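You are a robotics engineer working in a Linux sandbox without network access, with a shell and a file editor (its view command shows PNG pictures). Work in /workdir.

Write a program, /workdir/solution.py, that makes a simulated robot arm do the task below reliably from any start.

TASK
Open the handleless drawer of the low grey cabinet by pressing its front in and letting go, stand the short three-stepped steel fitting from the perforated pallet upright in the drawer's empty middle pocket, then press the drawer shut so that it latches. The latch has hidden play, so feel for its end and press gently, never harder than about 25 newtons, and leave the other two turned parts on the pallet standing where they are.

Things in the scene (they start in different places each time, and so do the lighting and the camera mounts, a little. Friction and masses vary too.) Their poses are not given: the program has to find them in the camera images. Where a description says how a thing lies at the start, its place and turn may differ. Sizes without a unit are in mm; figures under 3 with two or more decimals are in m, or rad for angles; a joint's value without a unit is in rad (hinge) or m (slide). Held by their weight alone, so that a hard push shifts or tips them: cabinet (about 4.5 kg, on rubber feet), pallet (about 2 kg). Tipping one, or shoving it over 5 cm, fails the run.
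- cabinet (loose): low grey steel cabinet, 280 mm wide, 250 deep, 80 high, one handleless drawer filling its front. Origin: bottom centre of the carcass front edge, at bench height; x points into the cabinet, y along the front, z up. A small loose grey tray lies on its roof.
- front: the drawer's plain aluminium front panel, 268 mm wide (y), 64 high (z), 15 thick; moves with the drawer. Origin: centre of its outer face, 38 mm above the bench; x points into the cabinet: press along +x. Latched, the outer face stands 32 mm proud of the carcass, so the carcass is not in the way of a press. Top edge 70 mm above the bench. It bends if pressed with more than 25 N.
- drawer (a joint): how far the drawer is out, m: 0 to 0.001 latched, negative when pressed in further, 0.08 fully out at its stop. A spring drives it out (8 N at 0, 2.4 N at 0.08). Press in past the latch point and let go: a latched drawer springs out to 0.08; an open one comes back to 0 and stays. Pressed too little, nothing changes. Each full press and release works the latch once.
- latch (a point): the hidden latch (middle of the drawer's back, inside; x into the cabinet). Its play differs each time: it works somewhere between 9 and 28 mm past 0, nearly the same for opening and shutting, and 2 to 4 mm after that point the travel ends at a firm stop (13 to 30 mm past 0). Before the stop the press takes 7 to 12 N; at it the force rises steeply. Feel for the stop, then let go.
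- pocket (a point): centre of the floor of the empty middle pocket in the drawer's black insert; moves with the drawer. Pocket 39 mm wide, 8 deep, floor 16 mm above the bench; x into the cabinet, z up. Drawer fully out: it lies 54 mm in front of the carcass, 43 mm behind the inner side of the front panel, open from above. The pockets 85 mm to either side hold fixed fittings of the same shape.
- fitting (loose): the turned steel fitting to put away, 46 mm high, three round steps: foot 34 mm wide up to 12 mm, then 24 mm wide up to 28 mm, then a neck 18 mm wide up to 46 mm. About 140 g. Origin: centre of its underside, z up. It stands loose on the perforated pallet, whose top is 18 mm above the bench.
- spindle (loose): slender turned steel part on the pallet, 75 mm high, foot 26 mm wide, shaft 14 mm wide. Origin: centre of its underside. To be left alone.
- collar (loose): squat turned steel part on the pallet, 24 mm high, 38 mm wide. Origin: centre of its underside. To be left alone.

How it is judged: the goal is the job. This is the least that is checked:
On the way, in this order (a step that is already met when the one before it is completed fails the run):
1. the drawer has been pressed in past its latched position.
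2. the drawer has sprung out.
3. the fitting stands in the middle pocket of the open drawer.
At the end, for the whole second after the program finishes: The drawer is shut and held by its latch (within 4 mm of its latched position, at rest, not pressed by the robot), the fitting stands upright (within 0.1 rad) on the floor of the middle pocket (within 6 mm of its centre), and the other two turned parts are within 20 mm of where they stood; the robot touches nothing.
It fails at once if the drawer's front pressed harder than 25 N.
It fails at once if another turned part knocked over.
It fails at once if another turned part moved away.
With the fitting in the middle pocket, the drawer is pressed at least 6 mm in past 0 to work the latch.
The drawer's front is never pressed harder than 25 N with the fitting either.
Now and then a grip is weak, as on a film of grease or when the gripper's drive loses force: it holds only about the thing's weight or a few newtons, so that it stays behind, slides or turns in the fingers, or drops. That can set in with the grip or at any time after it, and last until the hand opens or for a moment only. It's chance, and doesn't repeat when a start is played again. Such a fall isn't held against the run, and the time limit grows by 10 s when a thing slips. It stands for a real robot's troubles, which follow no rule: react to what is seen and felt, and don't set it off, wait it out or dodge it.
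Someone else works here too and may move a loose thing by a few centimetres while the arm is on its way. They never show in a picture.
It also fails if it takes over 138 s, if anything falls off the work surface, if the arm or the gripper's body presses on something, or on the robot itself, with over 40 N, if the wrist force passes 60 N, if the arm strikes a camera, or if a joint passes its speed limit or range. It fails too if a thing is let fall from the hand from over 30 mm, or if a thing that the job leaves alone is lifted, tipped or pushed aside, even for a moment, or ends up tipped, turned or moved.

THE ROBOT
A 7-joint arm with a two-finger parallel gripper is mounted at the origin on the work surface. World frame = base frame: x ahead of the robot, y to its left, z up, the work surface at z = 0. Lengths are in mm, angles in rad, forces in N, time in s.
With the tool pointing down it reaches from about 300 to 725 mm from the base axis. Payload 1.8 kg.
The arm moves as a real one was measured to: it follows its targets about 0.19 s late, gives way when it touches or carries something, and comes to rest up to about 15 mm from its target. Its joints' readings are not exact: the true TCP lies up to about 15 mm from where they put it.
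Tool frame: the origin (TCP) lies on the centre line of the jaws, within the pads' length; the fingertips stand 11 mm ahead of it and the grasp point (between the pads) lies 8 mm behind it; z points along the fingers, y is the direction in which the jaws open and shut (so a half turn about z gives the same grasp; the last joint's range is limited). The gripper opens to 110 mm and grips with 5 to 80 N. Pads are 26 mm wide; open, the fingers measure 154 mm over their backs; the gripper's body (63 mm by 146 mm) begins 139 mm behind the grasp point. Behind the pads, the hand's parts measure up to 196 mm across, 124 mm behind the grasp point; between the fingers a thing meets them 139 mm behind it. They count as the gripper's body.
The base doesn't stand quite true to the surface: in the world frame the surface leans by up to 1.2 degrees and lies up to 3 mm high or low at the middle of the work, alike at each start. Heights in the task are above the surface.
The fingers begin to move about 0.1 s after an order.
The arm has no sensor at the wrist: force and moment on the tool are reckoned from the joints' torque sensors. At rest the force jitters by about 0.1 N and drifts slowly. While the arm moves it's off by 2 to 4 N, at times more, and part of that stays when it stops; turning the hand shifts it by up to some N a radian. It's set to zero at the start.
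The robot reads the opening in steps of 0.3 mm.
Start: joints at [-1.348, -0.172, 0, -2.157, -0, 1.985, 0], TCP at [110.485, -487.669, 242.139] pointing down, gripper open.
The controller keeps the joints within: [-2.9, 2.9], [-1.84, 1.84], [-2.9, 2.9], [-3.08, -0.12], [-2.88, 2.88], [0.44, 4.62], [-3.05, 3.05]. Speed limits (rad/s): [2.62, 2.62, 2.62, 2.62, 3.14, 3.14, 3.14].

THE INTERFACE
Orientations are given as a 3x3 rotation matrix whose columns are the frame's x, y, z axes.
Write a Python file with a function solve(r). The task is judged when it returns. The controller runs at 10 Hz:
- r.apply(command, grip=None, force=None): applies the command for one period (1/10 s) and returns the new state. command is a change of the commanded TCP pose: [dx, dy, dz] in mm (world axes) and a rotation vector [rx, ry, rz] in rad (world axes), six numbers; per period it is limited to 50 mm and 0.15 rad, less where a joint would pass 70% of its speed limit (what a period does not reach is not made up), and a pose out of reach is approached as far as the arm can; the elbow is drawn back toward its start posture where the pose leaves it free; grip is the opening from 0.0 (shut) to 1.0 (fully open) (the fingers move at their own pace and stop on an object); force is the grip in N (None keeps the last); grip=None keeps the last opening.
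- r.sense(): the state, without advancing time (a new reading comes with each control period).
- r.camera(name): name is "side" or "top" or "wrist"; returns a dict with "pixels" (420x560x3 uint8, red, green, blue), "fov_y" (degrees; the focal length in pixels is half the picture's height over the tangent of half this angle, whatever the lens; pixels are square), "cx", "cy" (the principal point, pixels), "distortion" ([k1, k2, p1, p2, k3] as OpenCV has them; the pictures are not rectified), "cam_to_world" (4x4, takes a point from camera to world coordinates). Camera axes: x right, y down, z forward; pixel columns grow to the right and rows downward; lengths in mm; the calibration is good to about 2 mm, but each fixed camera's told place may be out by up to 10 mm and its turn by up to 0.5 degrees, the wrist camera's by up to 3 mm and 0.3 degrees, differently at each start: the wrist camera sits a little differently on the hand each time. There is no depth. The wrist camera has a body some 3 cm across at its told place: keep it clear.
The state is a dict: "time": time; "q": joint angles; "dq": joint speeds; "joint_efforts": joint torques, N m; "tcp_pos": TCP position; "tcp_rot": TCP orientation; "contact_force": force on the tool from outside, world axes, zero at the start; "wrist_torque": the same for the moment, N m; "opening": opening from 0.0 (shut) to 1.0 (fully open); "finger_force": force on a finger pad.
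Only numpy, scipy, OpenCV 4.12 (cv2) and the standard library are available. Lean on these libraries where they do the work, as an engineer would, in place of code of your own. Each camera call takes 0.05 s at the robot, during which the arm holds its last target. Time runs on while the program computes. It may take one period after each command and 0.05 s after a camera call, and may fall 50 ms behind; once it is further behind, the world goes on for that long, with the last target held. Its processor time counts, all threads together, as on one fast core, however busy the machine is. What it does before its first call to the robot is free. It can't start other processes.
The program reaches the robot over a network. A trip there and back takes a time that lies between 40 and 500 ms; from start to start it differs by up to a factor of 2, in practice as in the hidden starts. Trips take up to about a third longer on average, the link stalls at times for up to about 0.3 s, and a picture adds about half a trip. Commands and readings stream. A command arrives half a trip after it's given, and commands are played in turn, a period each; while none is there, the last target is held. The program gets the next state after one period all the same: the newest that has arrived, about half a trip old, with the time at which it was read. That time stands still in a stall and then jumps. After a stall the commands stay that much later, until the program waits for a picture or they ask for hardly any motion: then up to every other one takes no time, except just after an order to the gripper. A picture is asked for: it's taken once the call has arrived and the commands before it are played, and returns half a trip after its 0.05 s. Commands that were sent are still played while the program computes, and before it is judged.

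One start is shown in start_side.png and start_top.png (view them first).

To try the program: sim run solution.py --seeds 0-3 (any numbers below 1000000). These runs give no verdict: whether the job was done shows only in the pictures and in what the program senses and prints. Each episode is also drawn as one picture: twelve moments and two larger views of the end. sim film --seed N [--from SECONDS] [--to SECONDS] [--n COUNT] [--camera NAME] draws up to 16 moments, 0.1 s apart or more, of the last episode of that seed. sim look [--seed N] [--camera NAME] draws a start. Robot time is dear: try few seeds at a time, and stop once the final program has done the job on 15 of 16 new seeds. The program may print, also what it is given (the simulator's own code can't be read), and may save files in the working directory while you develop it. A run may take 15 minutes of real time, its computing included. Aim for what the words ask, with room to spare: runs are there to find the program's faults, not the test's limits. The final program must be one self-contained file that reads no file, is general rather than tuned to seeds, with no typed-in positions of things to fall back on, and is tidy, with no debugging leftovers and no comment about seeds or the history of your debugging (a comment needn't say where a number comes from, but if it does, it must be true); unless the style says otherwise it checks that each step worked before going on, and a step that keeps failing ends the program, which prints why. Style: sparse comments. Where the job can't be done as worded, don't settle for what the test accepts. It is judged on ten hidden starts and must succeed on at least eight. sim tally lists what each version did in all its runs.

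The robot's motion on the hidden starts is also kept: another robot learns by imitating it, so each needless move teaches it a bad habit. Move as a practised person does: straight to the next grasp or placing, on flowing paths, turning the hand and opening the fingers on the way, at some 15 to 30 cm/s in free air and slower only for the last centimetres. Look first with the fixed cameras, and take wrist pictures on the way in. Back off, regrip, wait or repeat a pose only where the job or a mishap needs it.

View /workdir/start_side.png

View /workdir/start_top.png

```bash
cd /workdir; ls -la; sim --help; sim run --help; sim look --help; sim film --help; nproc; python -V
```

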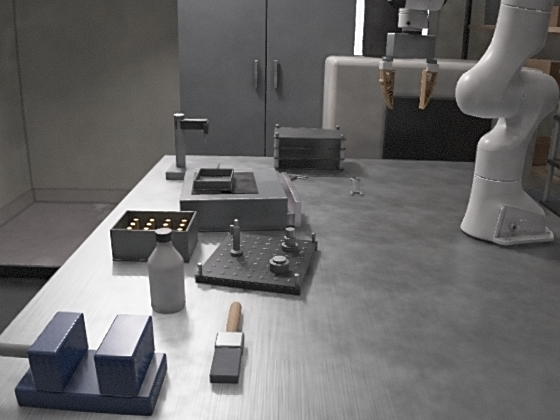

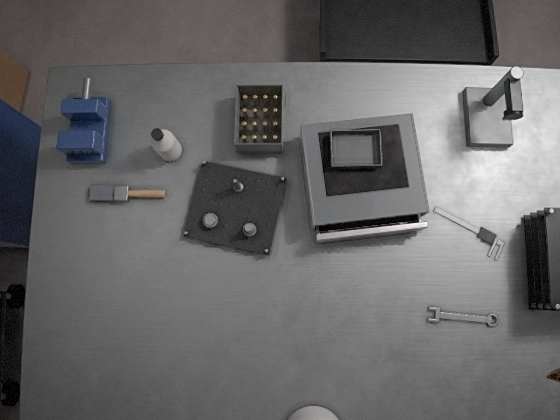

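```text
total 596
drwxr-xr-x  3 agent agent   4096 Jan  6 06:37 .
drwxr-xr-x 23 root  root    4096 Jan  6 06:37 ..
drwxr-xr-x  2 agent agent   4096 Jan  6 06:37 pics
-rw-r--r--  1 agent agent 311017 Jan  1  1970 start_side.png
-rw-r--r--  1 agent agent 285439 Jan  1  1970 start_top.png
usage: sim [-h] {run,look,film,tally} ...

positional arguments:
  {run,look,film,tally}

options:
  -h, --help            show this help message and exit
usage: sim run [-h] [--seeds SEEDS] [--film] program

positional arguments:
  program

options:
  -h, --help     show this help message and exit
  --seeds SEEDS
  --film
usage: sim look [-h] [--seed SEED] [--camera CAMERA]

options:
  -h, --help       show this help message and exit
  --seed SEED
  --camera CAMERA
usage: sim film [-h] [--seed SEED] [--from START] [--to STOP] [--n N]
                [--camera CAMERA]

options:
  -h, --help       show this help message and exit
  --seed SEED
  --from START
  --to STOP
  --n N
  --camera CAMERA
4
Python 3.13.15
```

```bash
cd /workdir; for s in 0 1 2 3 4 5; do sim look --seed $s; done; ls pics; sim look --seed 0 --camera wrist; sim tally
```

```text
picture: /workdir/pics/look_1.png
picture: /workdir/pics/look_2.png
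picture: /workdir/pics/look_3.png
picture: /workdir/pics/look_4.png
picture: /workdir/pics/look_5.png
picture: /workdir/pics/look_6.png
look_1.png
look_2.png
look_3.png
look_4.png
look_5.png
look_6.png
picture: /workdir/pics/look_7.png
no runs yet
```

View /workdir/pics/look_1.png

View /workdir/pics/look_7.png

```bash
cd /workdir; python -c "
import cv2,glob
for f in sorted(glob.glob('pics/*')): print(f,cv2.imread(f).shape)"; pip list 2>/dev/null
```

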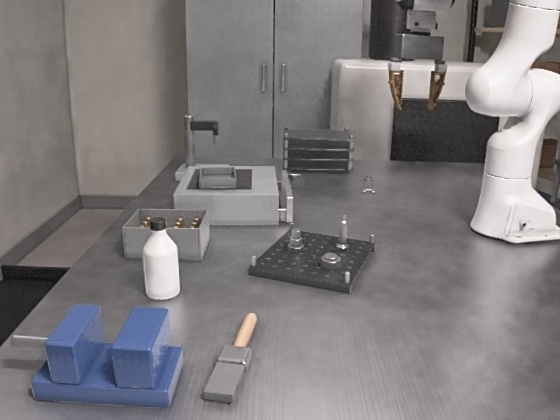

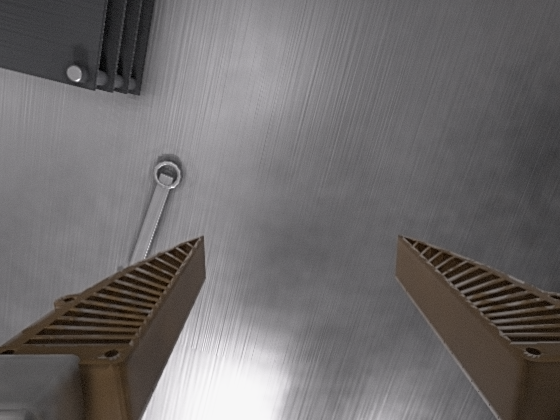

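```text
pics/look_1.png (420, 560, 3)
pics/look_2.png (420, 560, 3)
pics/look_3.png (420, 560, 3)
pics/look_4.png (420, 560, 3)
pics/look_5.png (420, 560, 3)
pics/look_6.png (420, 560, 3)
pics/look_7.png (420, 560, 3)
```

```bash
cd /workdir; mkdir -p d; cat > cap.py <<'E'
import numpy as np, pickle, time, glob
def solve(r):
    s=r.sense()
    o={'s':s}
    for n in ('top','side','wrist'):
        o[n]=r.camera(n); print(n, r.sense()['time'])
    k=len(glob.glob('/workdir/d/cap_*'))
    import os
    pickle.dump(o,open('/workdir/d/cap_%d.pkl'%time.time_ns(),'wb'))
    np.set_printoptions(precision=3,suppress=True)
    print(s)
    for n in ('top','side','wrist'):
        print(n,{k:v for k,v in o[n].items() if k!='pixels'})
E
time sim run cap.py --seeds 0-1; ls d
```

```text
seed 0: ran (2.78 s)
  peaks (forces smoothed over 0.04 s; joint_speed as a share of its limit): {'wrist_N': 0.06, 'joint_speed': 0.0}
  printed:
    top 0.35
    side 0.8333
    wrist 1.3333
    {'time': 0.0, 'q': array([-1.348, -0.172,  0.   , -2.156, -0.   ,  1.985,  0.   ]), 'dq': array([-0.003, -0.002, -0.002, -0.   ,  0.002,  0.005,  0.   ]), 'joint_efforts': array([ -0.191, -27.045,  -0.404,  24.943,   0.74 ,   2.591,  -0.002]), 'tcp_pos': array([ 110.579, -487.985,  242.615]), 'tcp_rot': array([[ 0.221, -0.975,  0.   ],
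           [-0.975, -0.221, -0.001],
           [ 0.001,  0.   , -1.   ]]), 'contact_force': array([0., 0., 0.]), 'wrist_torque': array([-0.003, -0.002, -0.005]), 'finger_force': 0.0, 'opening': 0.9991221719457014}
    top {'fov_y': 47.645253223466796, 'cx': 277.5832239342812, 'cy': 211.74593574289344, 'distortion': array([-0.123,  0.   ,  0.   ,  0.   ,  0.   ]), 'cam_to_world': array([[  -0.01 ,   -0.986,    0.165,  349.833],
           [  -1.   ,    0.009,   -0.008,   68.263],
           [   0.006,   -0.166,   -0.986, 1186.065],
           [   0.   ,    0.   ,    0.   ,    1.   ]])}
    side {'fov_y': 44.751129189328374, 'cx': 280.3259099134429, 'cy': 210.5722875421708, 'distortion': array([-0.152,  0.   ,  0.   ,  0.   ,  0.   ]), 'cam_to_world': array([[  -1.   ,   -0.017,    0.008,  531.189],
           [  -0.013,    0.32 ,   -0.947, 1148.895],
           [   0.013,   -0.947,   -0.32 ,  419.079],
           [   0.   ,    0.   ,    0.   ,    1.   ]])}
    wrist {'fov_y': 54.96575060810015, 'cx': 280.53826394343014, 'cy': 212.24532424091606, 'distortion': array([-0.01,  0.  ,  0.  ,  0.  ,  0.  ]), 'cam_to_world': array([[  -0.975,   -0.216,   -0.05 ,  138.412],
           [  -0.222,    0.949,    0.224, -559.731],
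           [  -0.001,    0.229,   -0.973,  453.126],
           [   0.   ,    0.   ,    0.   ,    1.   ]])}
seed 1: ran (2.52 s)
  peaks (forces smoothed over 0.04 s; joint_speed as a share of its limit): {'wrist_N': 0.06, 'joint_speed': 0.0}
  printed:
    top 0.2917
    side 0.6917
    wrist 1.1
    {'time': 0.0, 'q': array([-1.348, -0.172,  0.   , -2.156,  0.   ,  1.985, -0.   ]), 'dq': array([-0.003, -0.001,  0.003,  0.002,  0.002,  0.002,  0.001]), 'joint_efforts': array([ -0.19 , -27.041,  -0.402,  24.948,   0.744,   2.592,  -0.002]), 'tcp_pos': array([ 110.579, -487.991,  242.604]), 'tcp_rot': array([[ 0.221, -0.975,  0.   ],
           [-0.975, -0.221, -0.001],
           [ 0.001,  0.   , -1.   ]]), 'contact_force': array([0., 0., 0.]), 'wrist_torque': array([ 0.005, -0.011,  0.003]), 'finger_force': 0.0, 'opening': 0.9991221719457014}
    top {'fov_y': 47.645253223466796, 'cx': 277.5832239342812, 'cy': 211.74593574289344, 'distortion': array([-0.123,  0.   ,  0.   ,  0.   ,  0.   ]), 'cam_to_world': array([[  -0.02 ,   -0.984,    0.174,  327.232],
           [  -1.   ,    0.02 ,   -0.002,   80.436],
           [  -0.002,   -0.174,   -0.985, 1203.7  ],
           [   0.   ,    0.   ,    0.   ,    1.   ]])}
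    side {'fov_y': 44.751129189328374, 'cx': 280.3259099134429, 'cy': 210.5722875421708, 'distortion': array([-0.152,  0.   ,  0.   ,  0.   ,  0.   ]), 'cam_to_world': array([[  -1.   ,    0.029,    0.003,  530.743],
           [   0.007,    0.327,   -0.945, 1162.883],
           [  -0.028,   -0.945,   -0.327,  433.905],
           [   0.   ,    0.   ,    0.   ,    1.   ]])}
    wrist {'fov_y': 54.96575060810015, 'cx': 280.53826394343014, 'cy': 212.24532424091606, 'distortion': array([-0.01,  0.  ,  0.  ,  0.  ,  0.  ]), 'cam_to_world': array([[  -0.975,   -0.216,   -0.05 ,  138.412],
           [  -0.222,    0.949,    0.224, -559.731],
           [  -0.001,    0.229,   -0.973,  453.128],
           [   0.   ,    0.   ,    0.   ,    1.   ]])}
2 run
cap_1799217532310699205.pkl
cap_1799217532691472087.pkl

real	0m5.167s
user	0m0.032s
sys	0m0.009s
```

```bash
cd /workdir; sim run cap.py --seeds 2-11 | grep -E "^seed|^    (top|side|wrist) [0-9]"; cat > m.py <<'E'
import pickle,glob,cv2,numpy as np
fs=sorted(glob.glob('d/cap_*'))
D=[pickle.load(open(f,'rb')) for f in fs]
for n in ('top','side'):
    ims=[d[n]['pixels'][:,:,::-1] for d in D]
    cv2.imwrite(f'd/m_{n}.png',np.vstack([np.hstack(ims[i:i+3]) for i in range(0,12,3)]))
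E
python m.py
```

View /workdir/d/m_top.png

View /workdir/d/m_side.png

```text
seed 2: ran (2.52 s)
    top 0.2917
    side 0.6917
    wrist 1.1
seed 3: ran (3.38 s)
    top 0.475
    side 1.175
    wrist 1.8667
seed 4: ran (2.5 s)
    top 0.2833
    side 0.6833
    wrist 1.0833
seed 5: ran (3.11 s)
    top 0.425
    side 1.025
    wrist 1.625
seed 6: ran (3.0 s)
    top 0.4
    side 0.9667
    wrist 1.5333
seed 7: ran (3.33 s)
    top 0.4667
    side 1.1417
    wrist 1.8167
seed 8: ran (3.39 s)
    top 0.4833
    side 1.175
    wrist 1.875
seed 9: ran (3.39 s)
    top 0.4833
    side 1.175
    wrist 1.875
seed 10: ran (2.46 s)
    top 0.275
    side 0.6667
    wrist 1.05
seed 11: ran (2.76 s)
    top 0.3417
    side 0.8333
    wrist 1.3167
```

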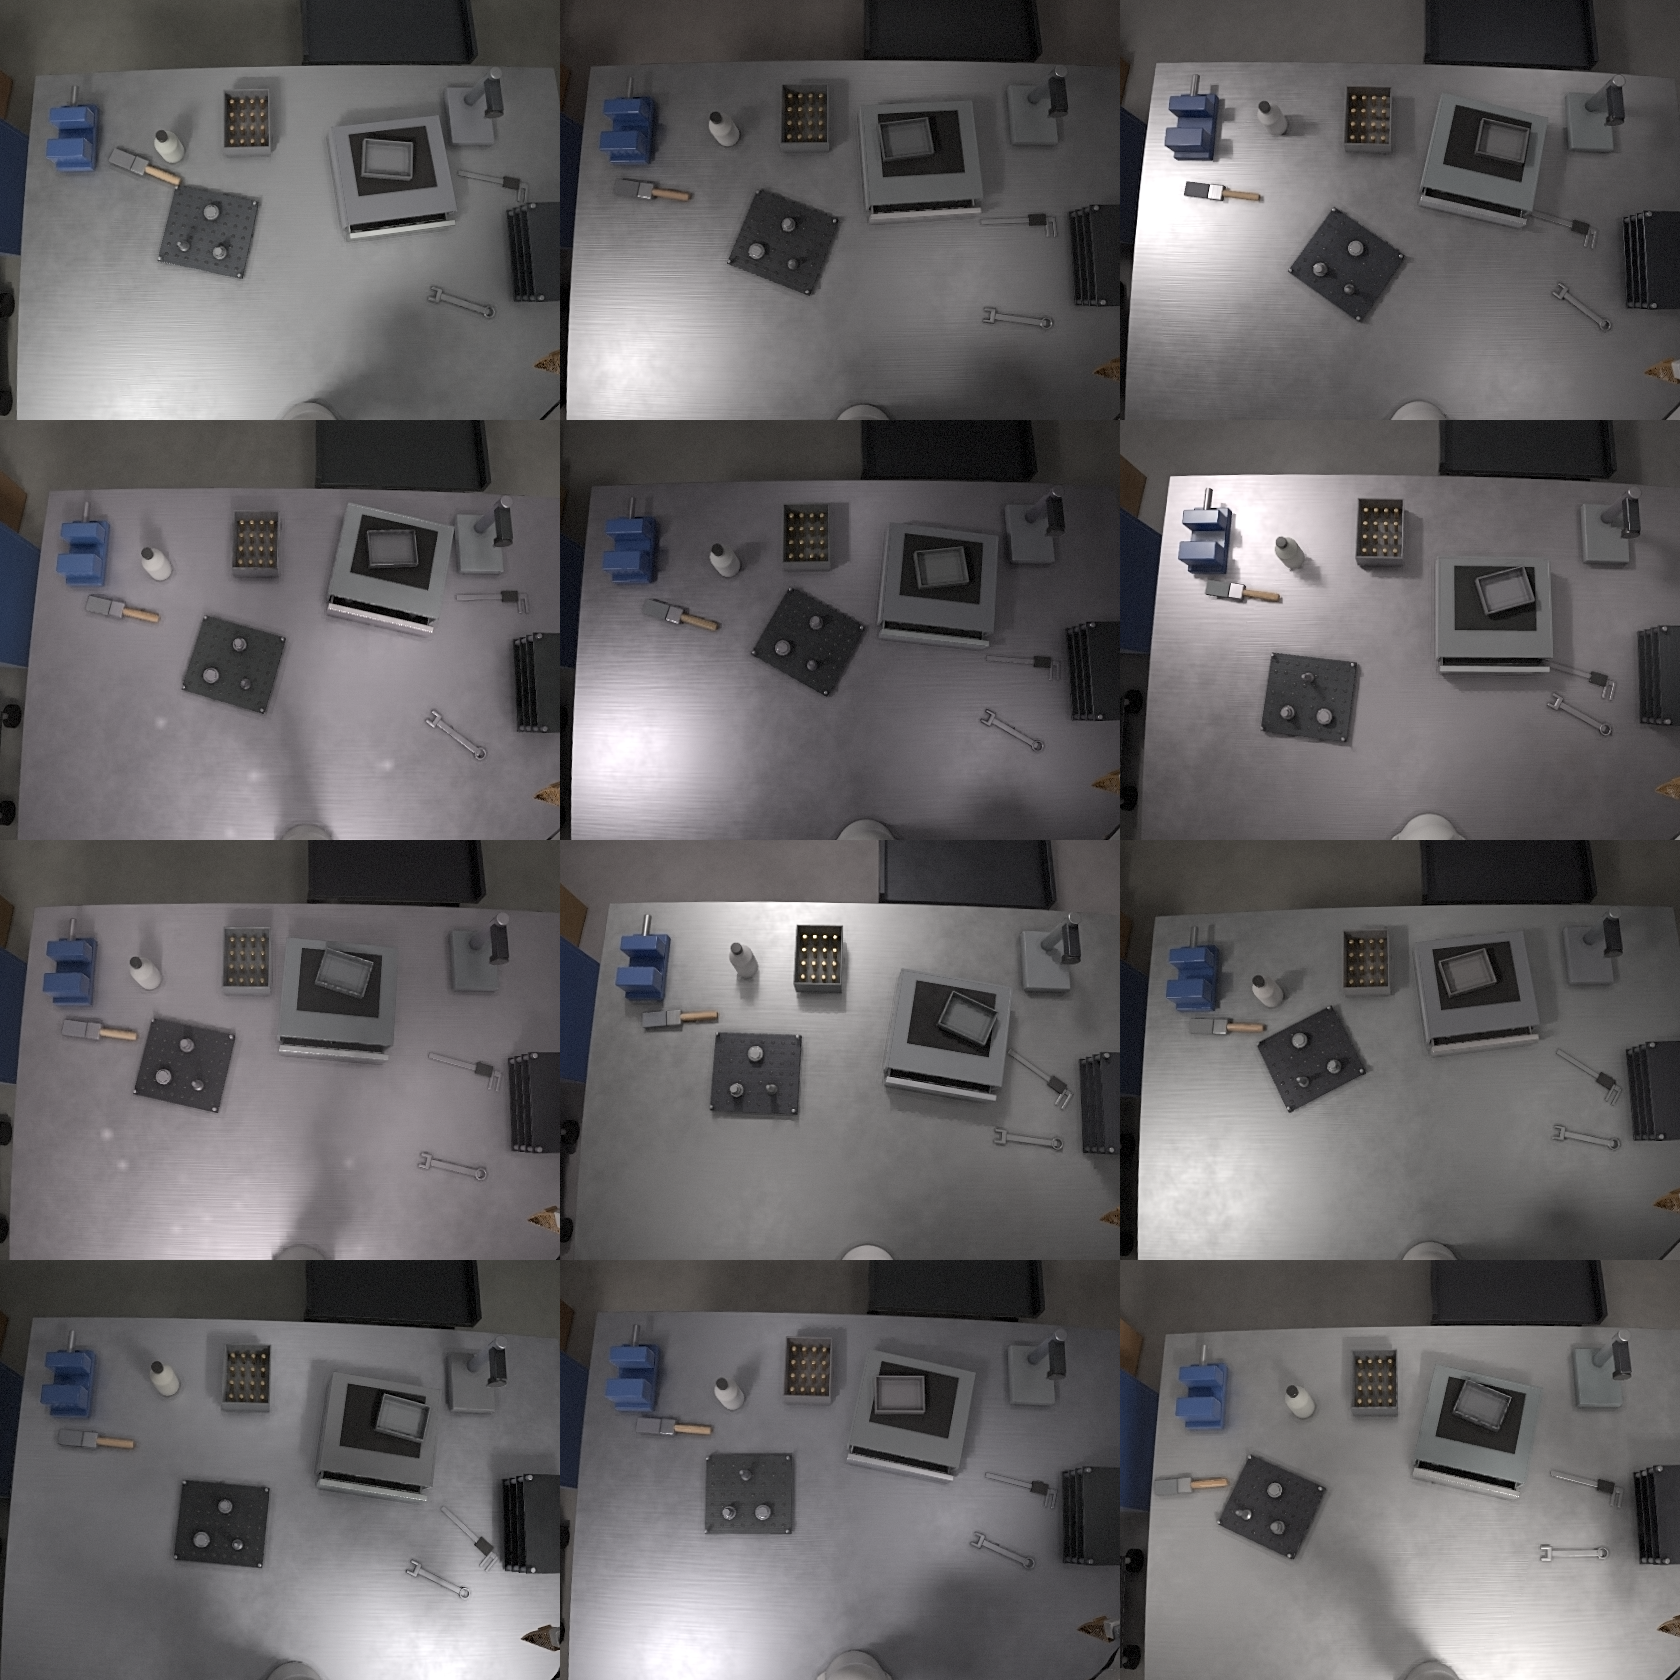

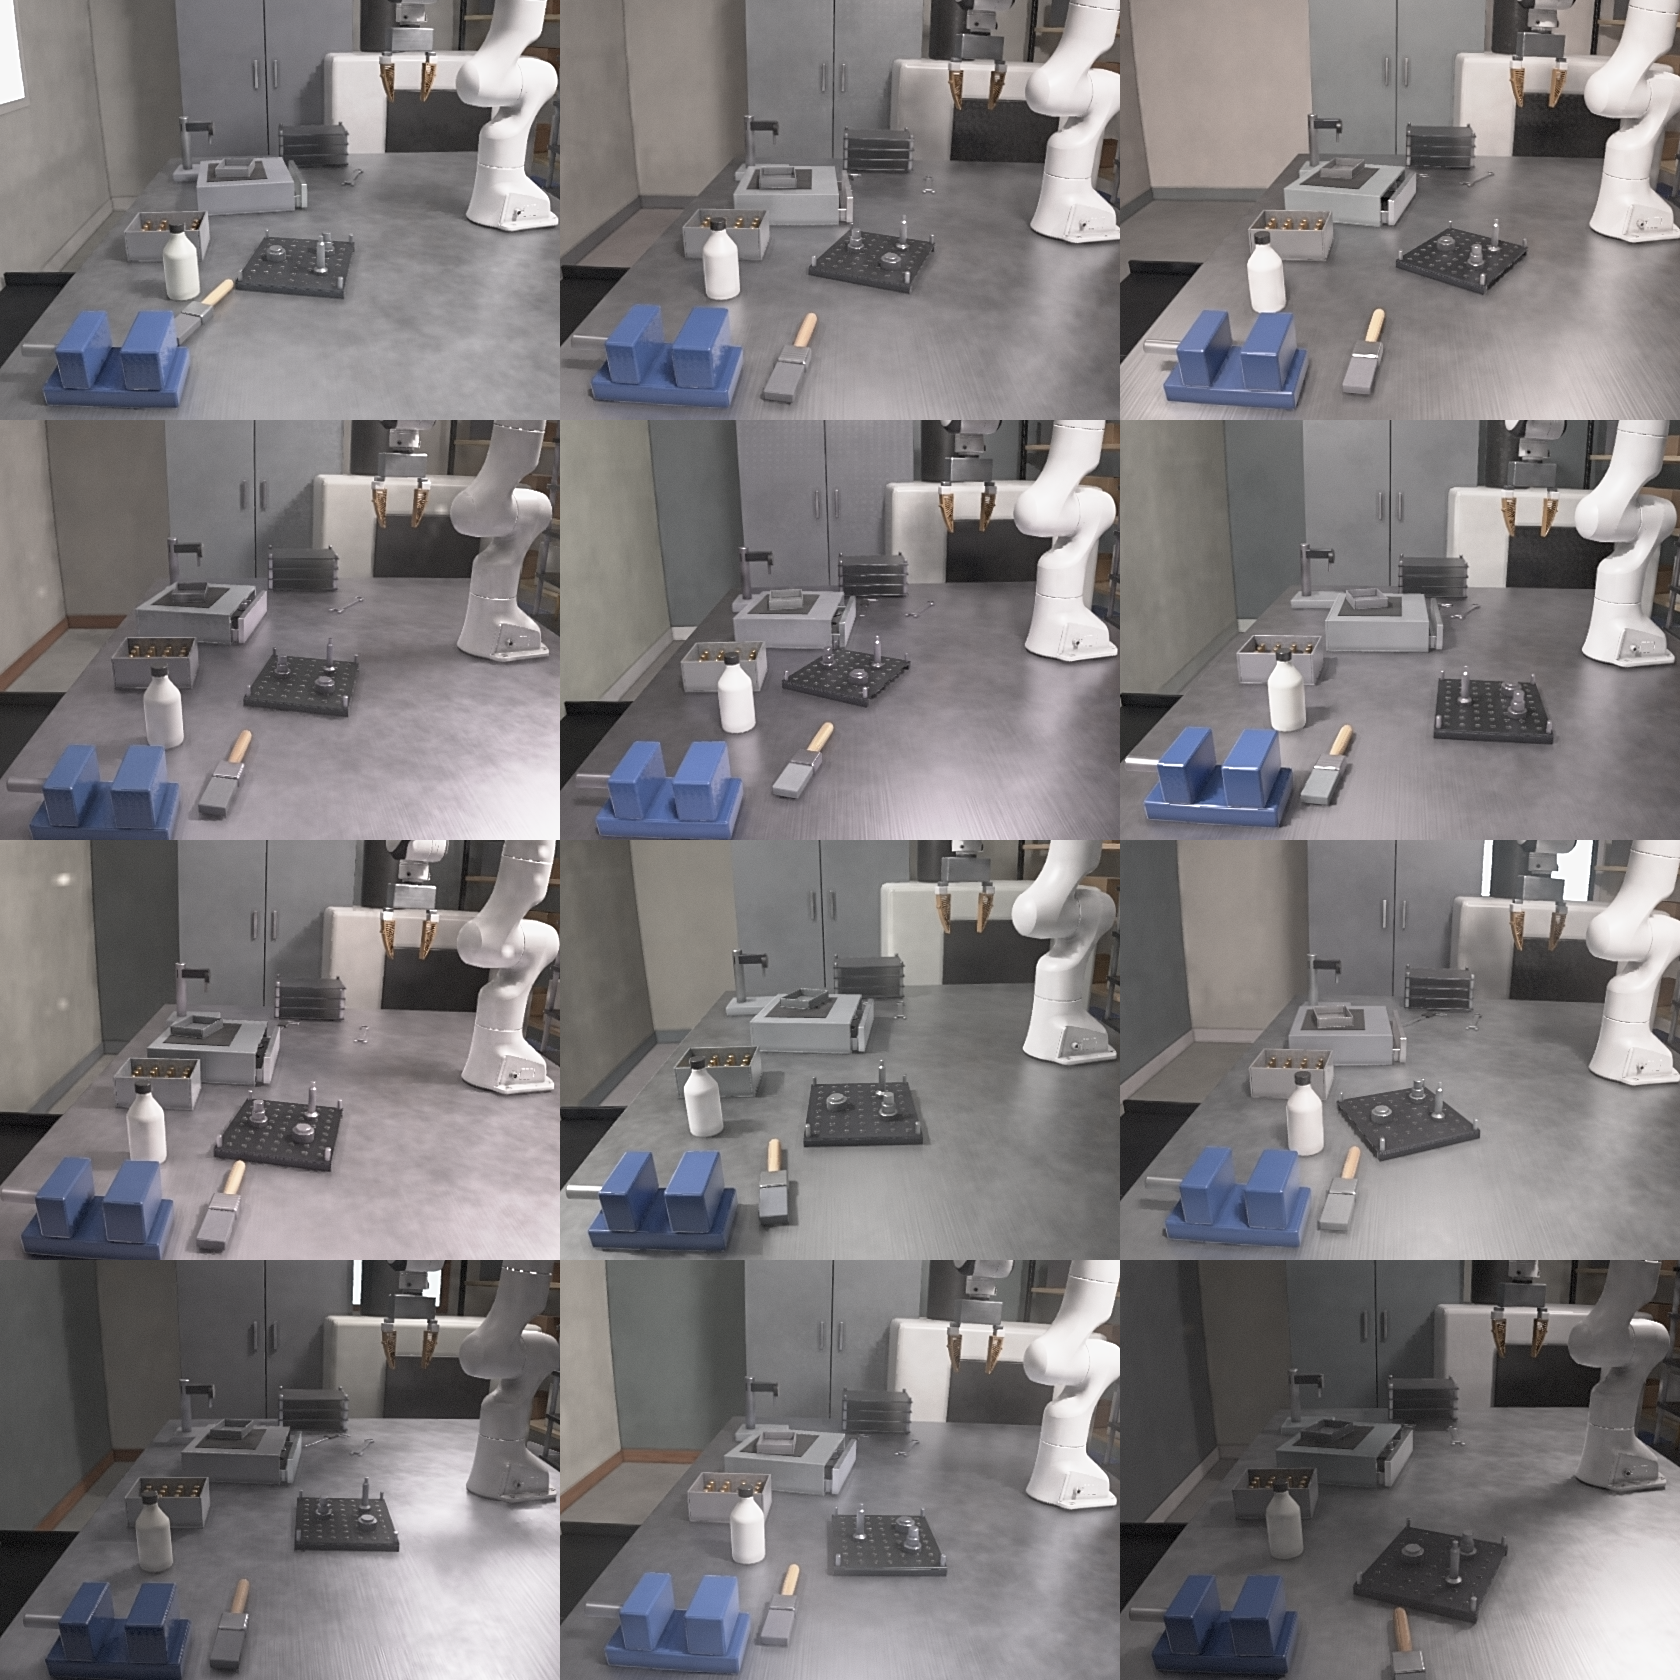

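```bash
cd /workdir; cat > u.py <<'E'
import pickle,glob,cv2,numpy as np
np.set_printoptions(precision=3,suppress=True,linewidth=160)
def load(): return [pickle.load(open(f,'rb')) for f in sorted(glob.glob('/workdir/d/cap_*'))]
def proj(c,P):
    T=c['cam_to_world']; f=210/np.tan(np.radians(c['fov_y'])/2)
    p=(P-T[:3,3])@T[:3,:3]; x=p[...,:2]/p[...,2:]
    r2=(x**2).sum(-1,keepdims=True)
    return x*(1+c['distortion'][0]*r2)*f+[c['cx'],c['cy']]
def ortho(c,x0,x1,y0,y1,z,res):
    X,Y=np.meshgrid(np.arange(x1,x0,-res),np.arange(y1,y0,-res),indexing='ij')
    uv=proj(c,np.stack([X,Y,X*0+z],-1)).astype(np.float32)
    return cv2.remap(c['pixels'],uv[...,0],uv[...,1],cv2.INTER_CUBIC)[:,:,::-1]
E
python -c "
from u import *
D=load()
ims=[ortho(d['top'],450,950,-450,100,80,1) for d in D]
cv2.imwrite('d/a.png',np.vstack([np.hstack(ims[i:i+3]) for i in range(0,9,3)]))
ims=[ortho(d['top'],300,700,50,450,18,.8) for d in D]
cv2.imwrite('d/b.png',np.vstack([np.hstack(ims[i:i+3]) for i in range(0,9,3)]))
d=D[0];s=d['s'];T=d['wrist']['cam_to_world']
print(s['tcp_rot'].T@T[:3,:3], s['tcp_rot'].T@(T[:3,3]-s['tcp_pos']))
"
```

View /workdir/d/a.png

View /workdir/d/b.png

```text
[[ 0.001 -0.973 -0.23 ]
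 [ 1.     0.001 -0.   ]
 [ 0.001 -0.23   0.973]] [  76.356  -11.289 -210.437]
```

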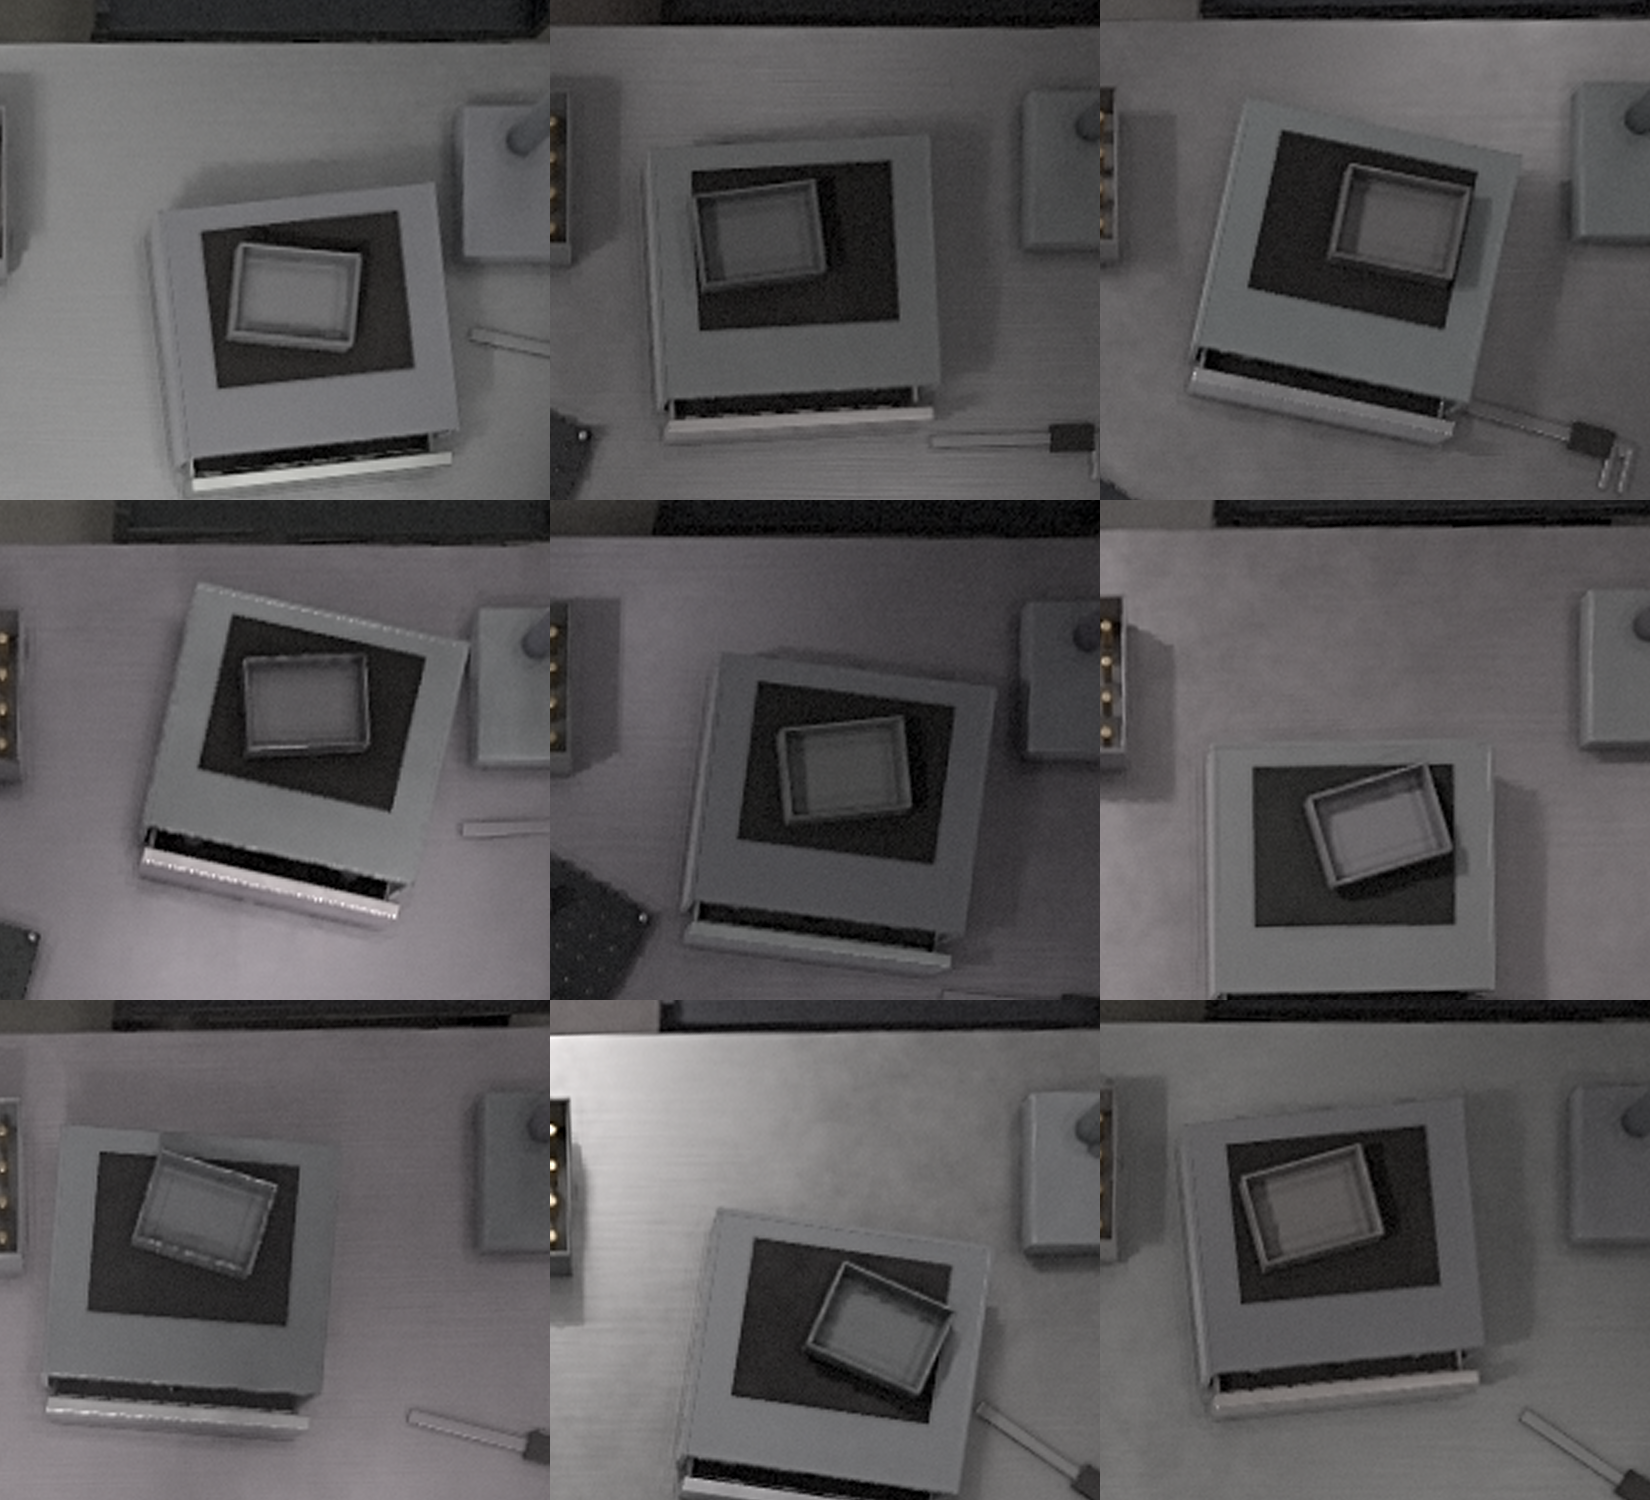

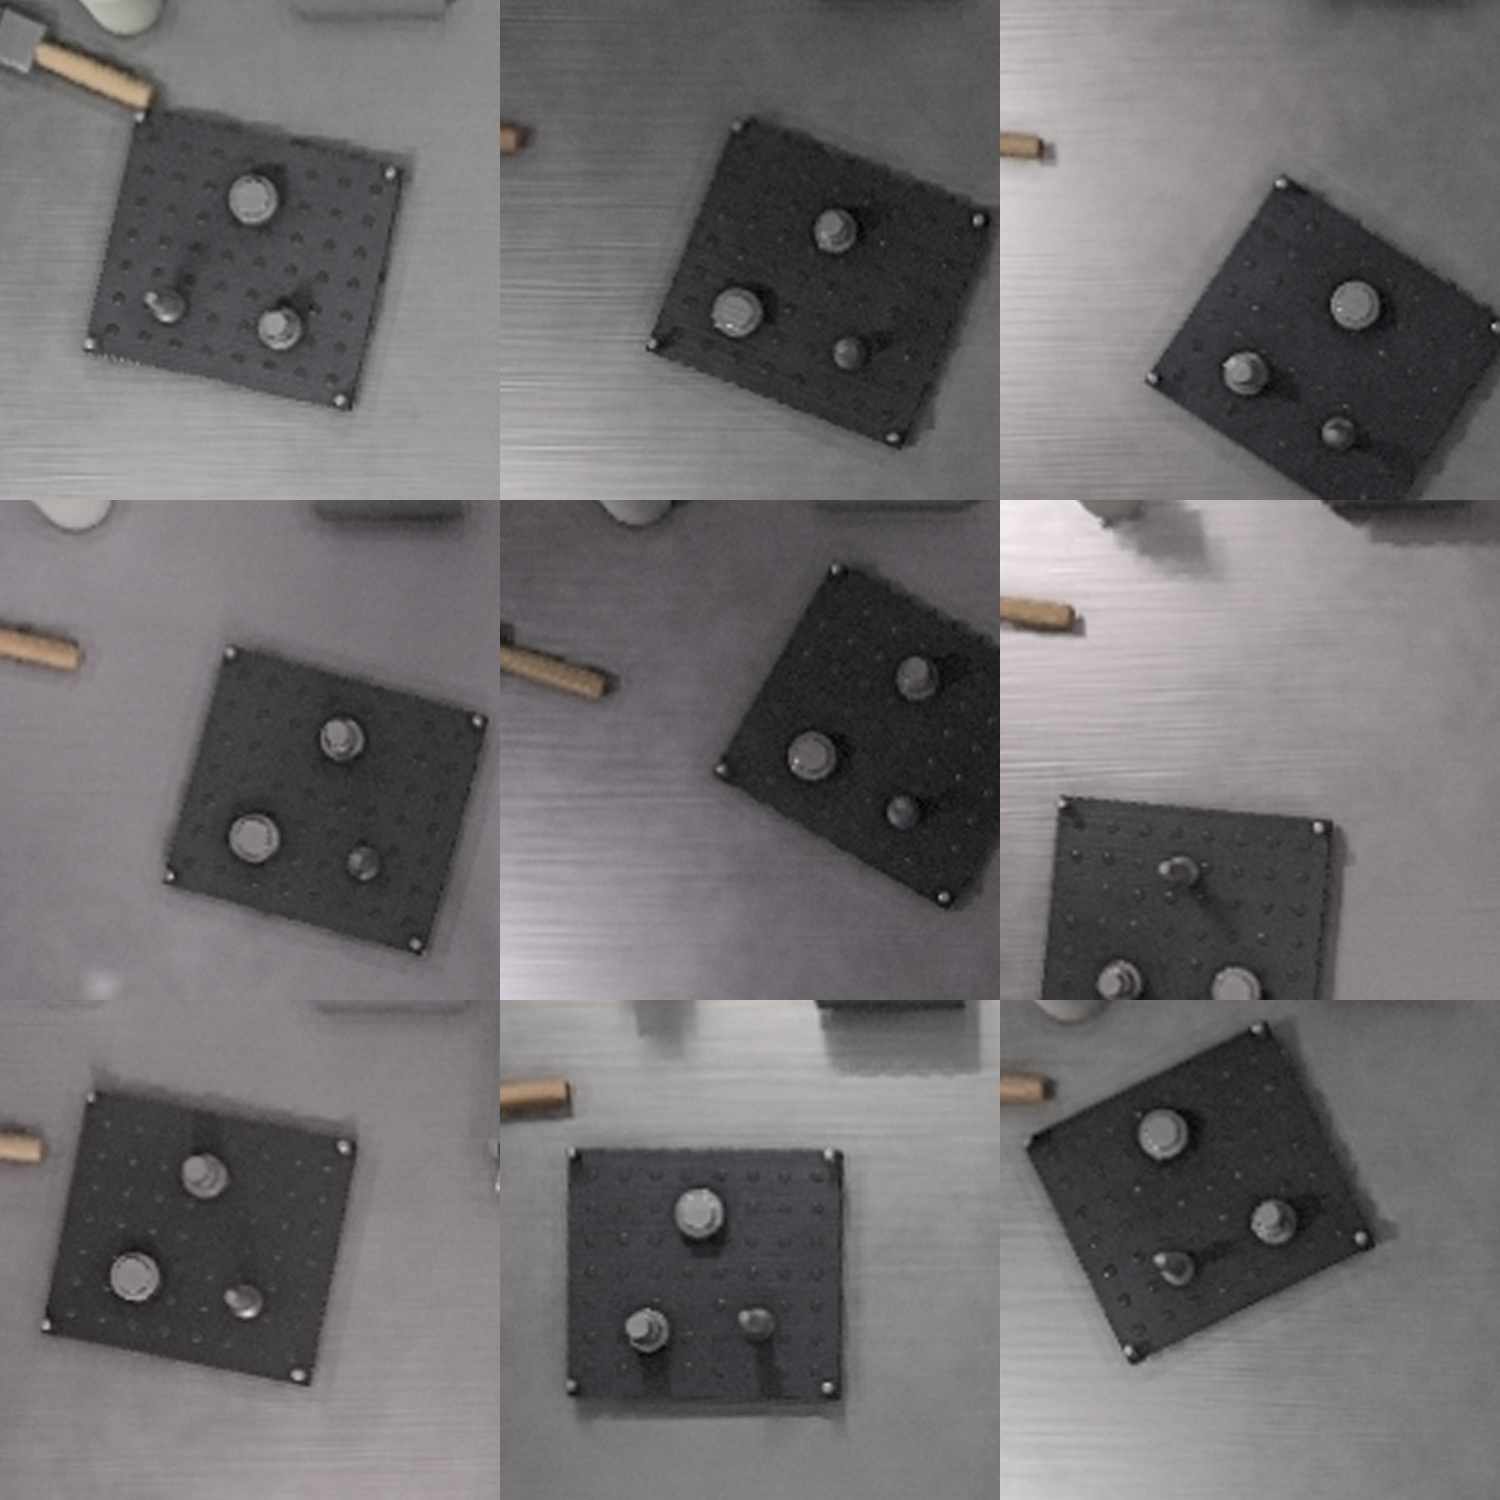

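```bash
cd /workdir; cat > v0.py <<'E'
import numpy as np, cv2, time
from scipy.spatial.transform import Rotation as Rot
def project(c,P):
    T=c['cam_to_world']; f=210/np.tan(np.radians(c['fov_y'])/2)
    p=(P-T[:3,3])@T[:3,:3]; x=p[...,:2]/p[...,2:]
    r2=(x**2).sum(-1,keepdims=True)
    return x*(1+c['distortion'][0]*r2)*f+[c['cx'],c['cy']]
def plan(c,x0,x1,y0,y1,z,res):
    X,Y=np.meshgrid(np.arange(x0,x1,res),np.arange(y0,y1,res),indexing='ij')
    uv=project(c,np.stack([X,Y,X*0+z],-1)).astype(np.float32)
    g=np.log(cv2.cvtColor(c['pixels'],cv2.COLOR_RGB2GRAY).astype(np.float32)+8)
    return cv2.remap(g,uv[...,0],uv[...,1],cv2.INTER_LINEAR,borderMode=cv2.BORDER_REPLICATE)
def box(X,Y,x0,x1,y0,y1): return ((X>x0)&(X<x1)&(Y>y0)&(Y<y1)).astype(np.float32)
def search(img,fn,half,res,yaws):
    a=np.arange(-half,half+1)*res
    U,V=np.meshgrid(a,a,indexing='ij'); best=(-9,)
    for y in yaws:
        t=fn(U*np.cos(y)+V*np.sin(y),-U*np.sin(y)+V*np.cos(y)).astype(np.float32)
        m=cv2.filter2D(img,-1,t)
        i=np.unravel_index(m.argmax(),m.shape)
        if m[i]>best[0]: best=(m[i],i,y)
    return best
def contrast(b,d): return b/b.sum()-d/d.sum()
def cab(X,Y):
    X=X+100
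    return contrast(box(X,Y,50,240,-115,115)-box(X,Y,65,225,-100,100),box(X,Y,65,225,-100,100)-box(X,Y,80,210,-85,85))+.5*contrast(box(X,Y,0,15,-120,120)+box(X,Y,-32,-20,-120,120),box(X,Y,-17,0,-120,120))
def pal(X,Y):
    return contrast(box(X,Y,-115,115,-125,125)-box(X,Y,-100,100,-110,110),box(X,Y,-100,100,-110,110)-box(X,Y,-85,85,-95,95))
def coarse(c):
    res=4.
    s,i,y=search(plan(c,200,900,-600,600,80,res),cab,48,res,np.arange(-.6,.61,.04))
    p=np.array([200,-600])+np.array(i)*res-100*np.array([np.cos(y),np.sin(y)])
    s2,i2,y2=search(plan(c,200,900,-600,600,18,res),pal,44,res,np.arange(-.8,.81,.08))
    return (s,p,y),(s2,np.array([200,-600])+np.array(i2)*res,y2)
if __name__=='__main__':
    from u import load
    for d in load():
        t=time.time();print(coarse(d['top']),time.time()-t)
E
python v0.py
```

```text
((np.float32(1.5787913), array([ 504.719, -223.971]), np.float64(0.12000000000000066)), (np.float32(0.6058826), array([ 596., -232.]), np.float64(0.07999999999999952))) 0.24072527885437012
((np.float32(1.4445173), array([ 560.08 , -151.999]), np.float64(0.04000000000000059)), (np.float32(0.55960536), array([ 648., -160.]), np.float64(0.07999999999999952))) 0.23017597198486328
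((np.float32(1.3877319), array([ 577.993, -132.133]), np.float64(-0.19999999999999962)), (np.float32(0.5520443), array([416., 184.]), np.float64(-0.5600000000000002))) 0.23614764213562012
((np.float32(1.9562988), array([ 594.866, -176.23 ]), np.float64(-0.23999999999999966)), (np.float32(0.7177489), array([ 684., -212.]), np.float64(-0.24000000000000032))) 0.23679566383361816
((np.float32(1.4528198), array([ 532.719, -176.029]), np.float64(-0.11999999999999955)), (np.float32(0.53476495), array([512., 132.]), np.float64(-0.5600000000000002))) 0.23516082763671875
((np.float32(1.4808949), array([ 460., -156.]), np.float64(5.551115123125783e-16)), (np.float32(0.5212246), array([ 544., -168.]), np.float64(-4.440892098500626e-16))) 0.23847103118896484
((np.float32(1.105451), array([564.32 , -80.009]), np.float64(-0.07999999999999952)), (np.float32(0.5073144), array([512., 288.]), np.float64(-0.16000000000000036))) 0.2372455596923828
((np.float32(1.6277905), array([ 477.277, -168.068]), np.float64(-0.1599999999999996)), (np.float32(0.617774), array([ 564., -196.]), np.float64(-0.16000000000000036))) 0.23394227027893066
((np.float32(1.3394383), array([ 588.32 , -143.991]), np.float64(0.08000000000000063)), (np.float32(0.62288356), array([548., 288.]), np.float64(0.4799999999999993))) 0.23444724082946777
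((np.float32(1.4505243), array([ 520.719, -192.029]), np.float64(-0.11999999999999955)), (np.float32(0.6736204), array([408., 184.]), np.float64(-0.0800000000000004))) 0.2320423126220703
((np.float32(1.497806), array([ 553.993, -100.133]), np.float64(-0.19999999999999962)), (np.float32(0.5271744), array([ 644., -124.]), np.float64(-0.16000000000000036))) 0.23441624641418457
((np.float32(1.7143966), array([522.866, -92.23 ]), np.float64(-0.23999999999999966)), (np.float32(0.7133891), array([ 612., -124.]), np.float64(-0.24000000000000032))) 0.23355793952941895
```

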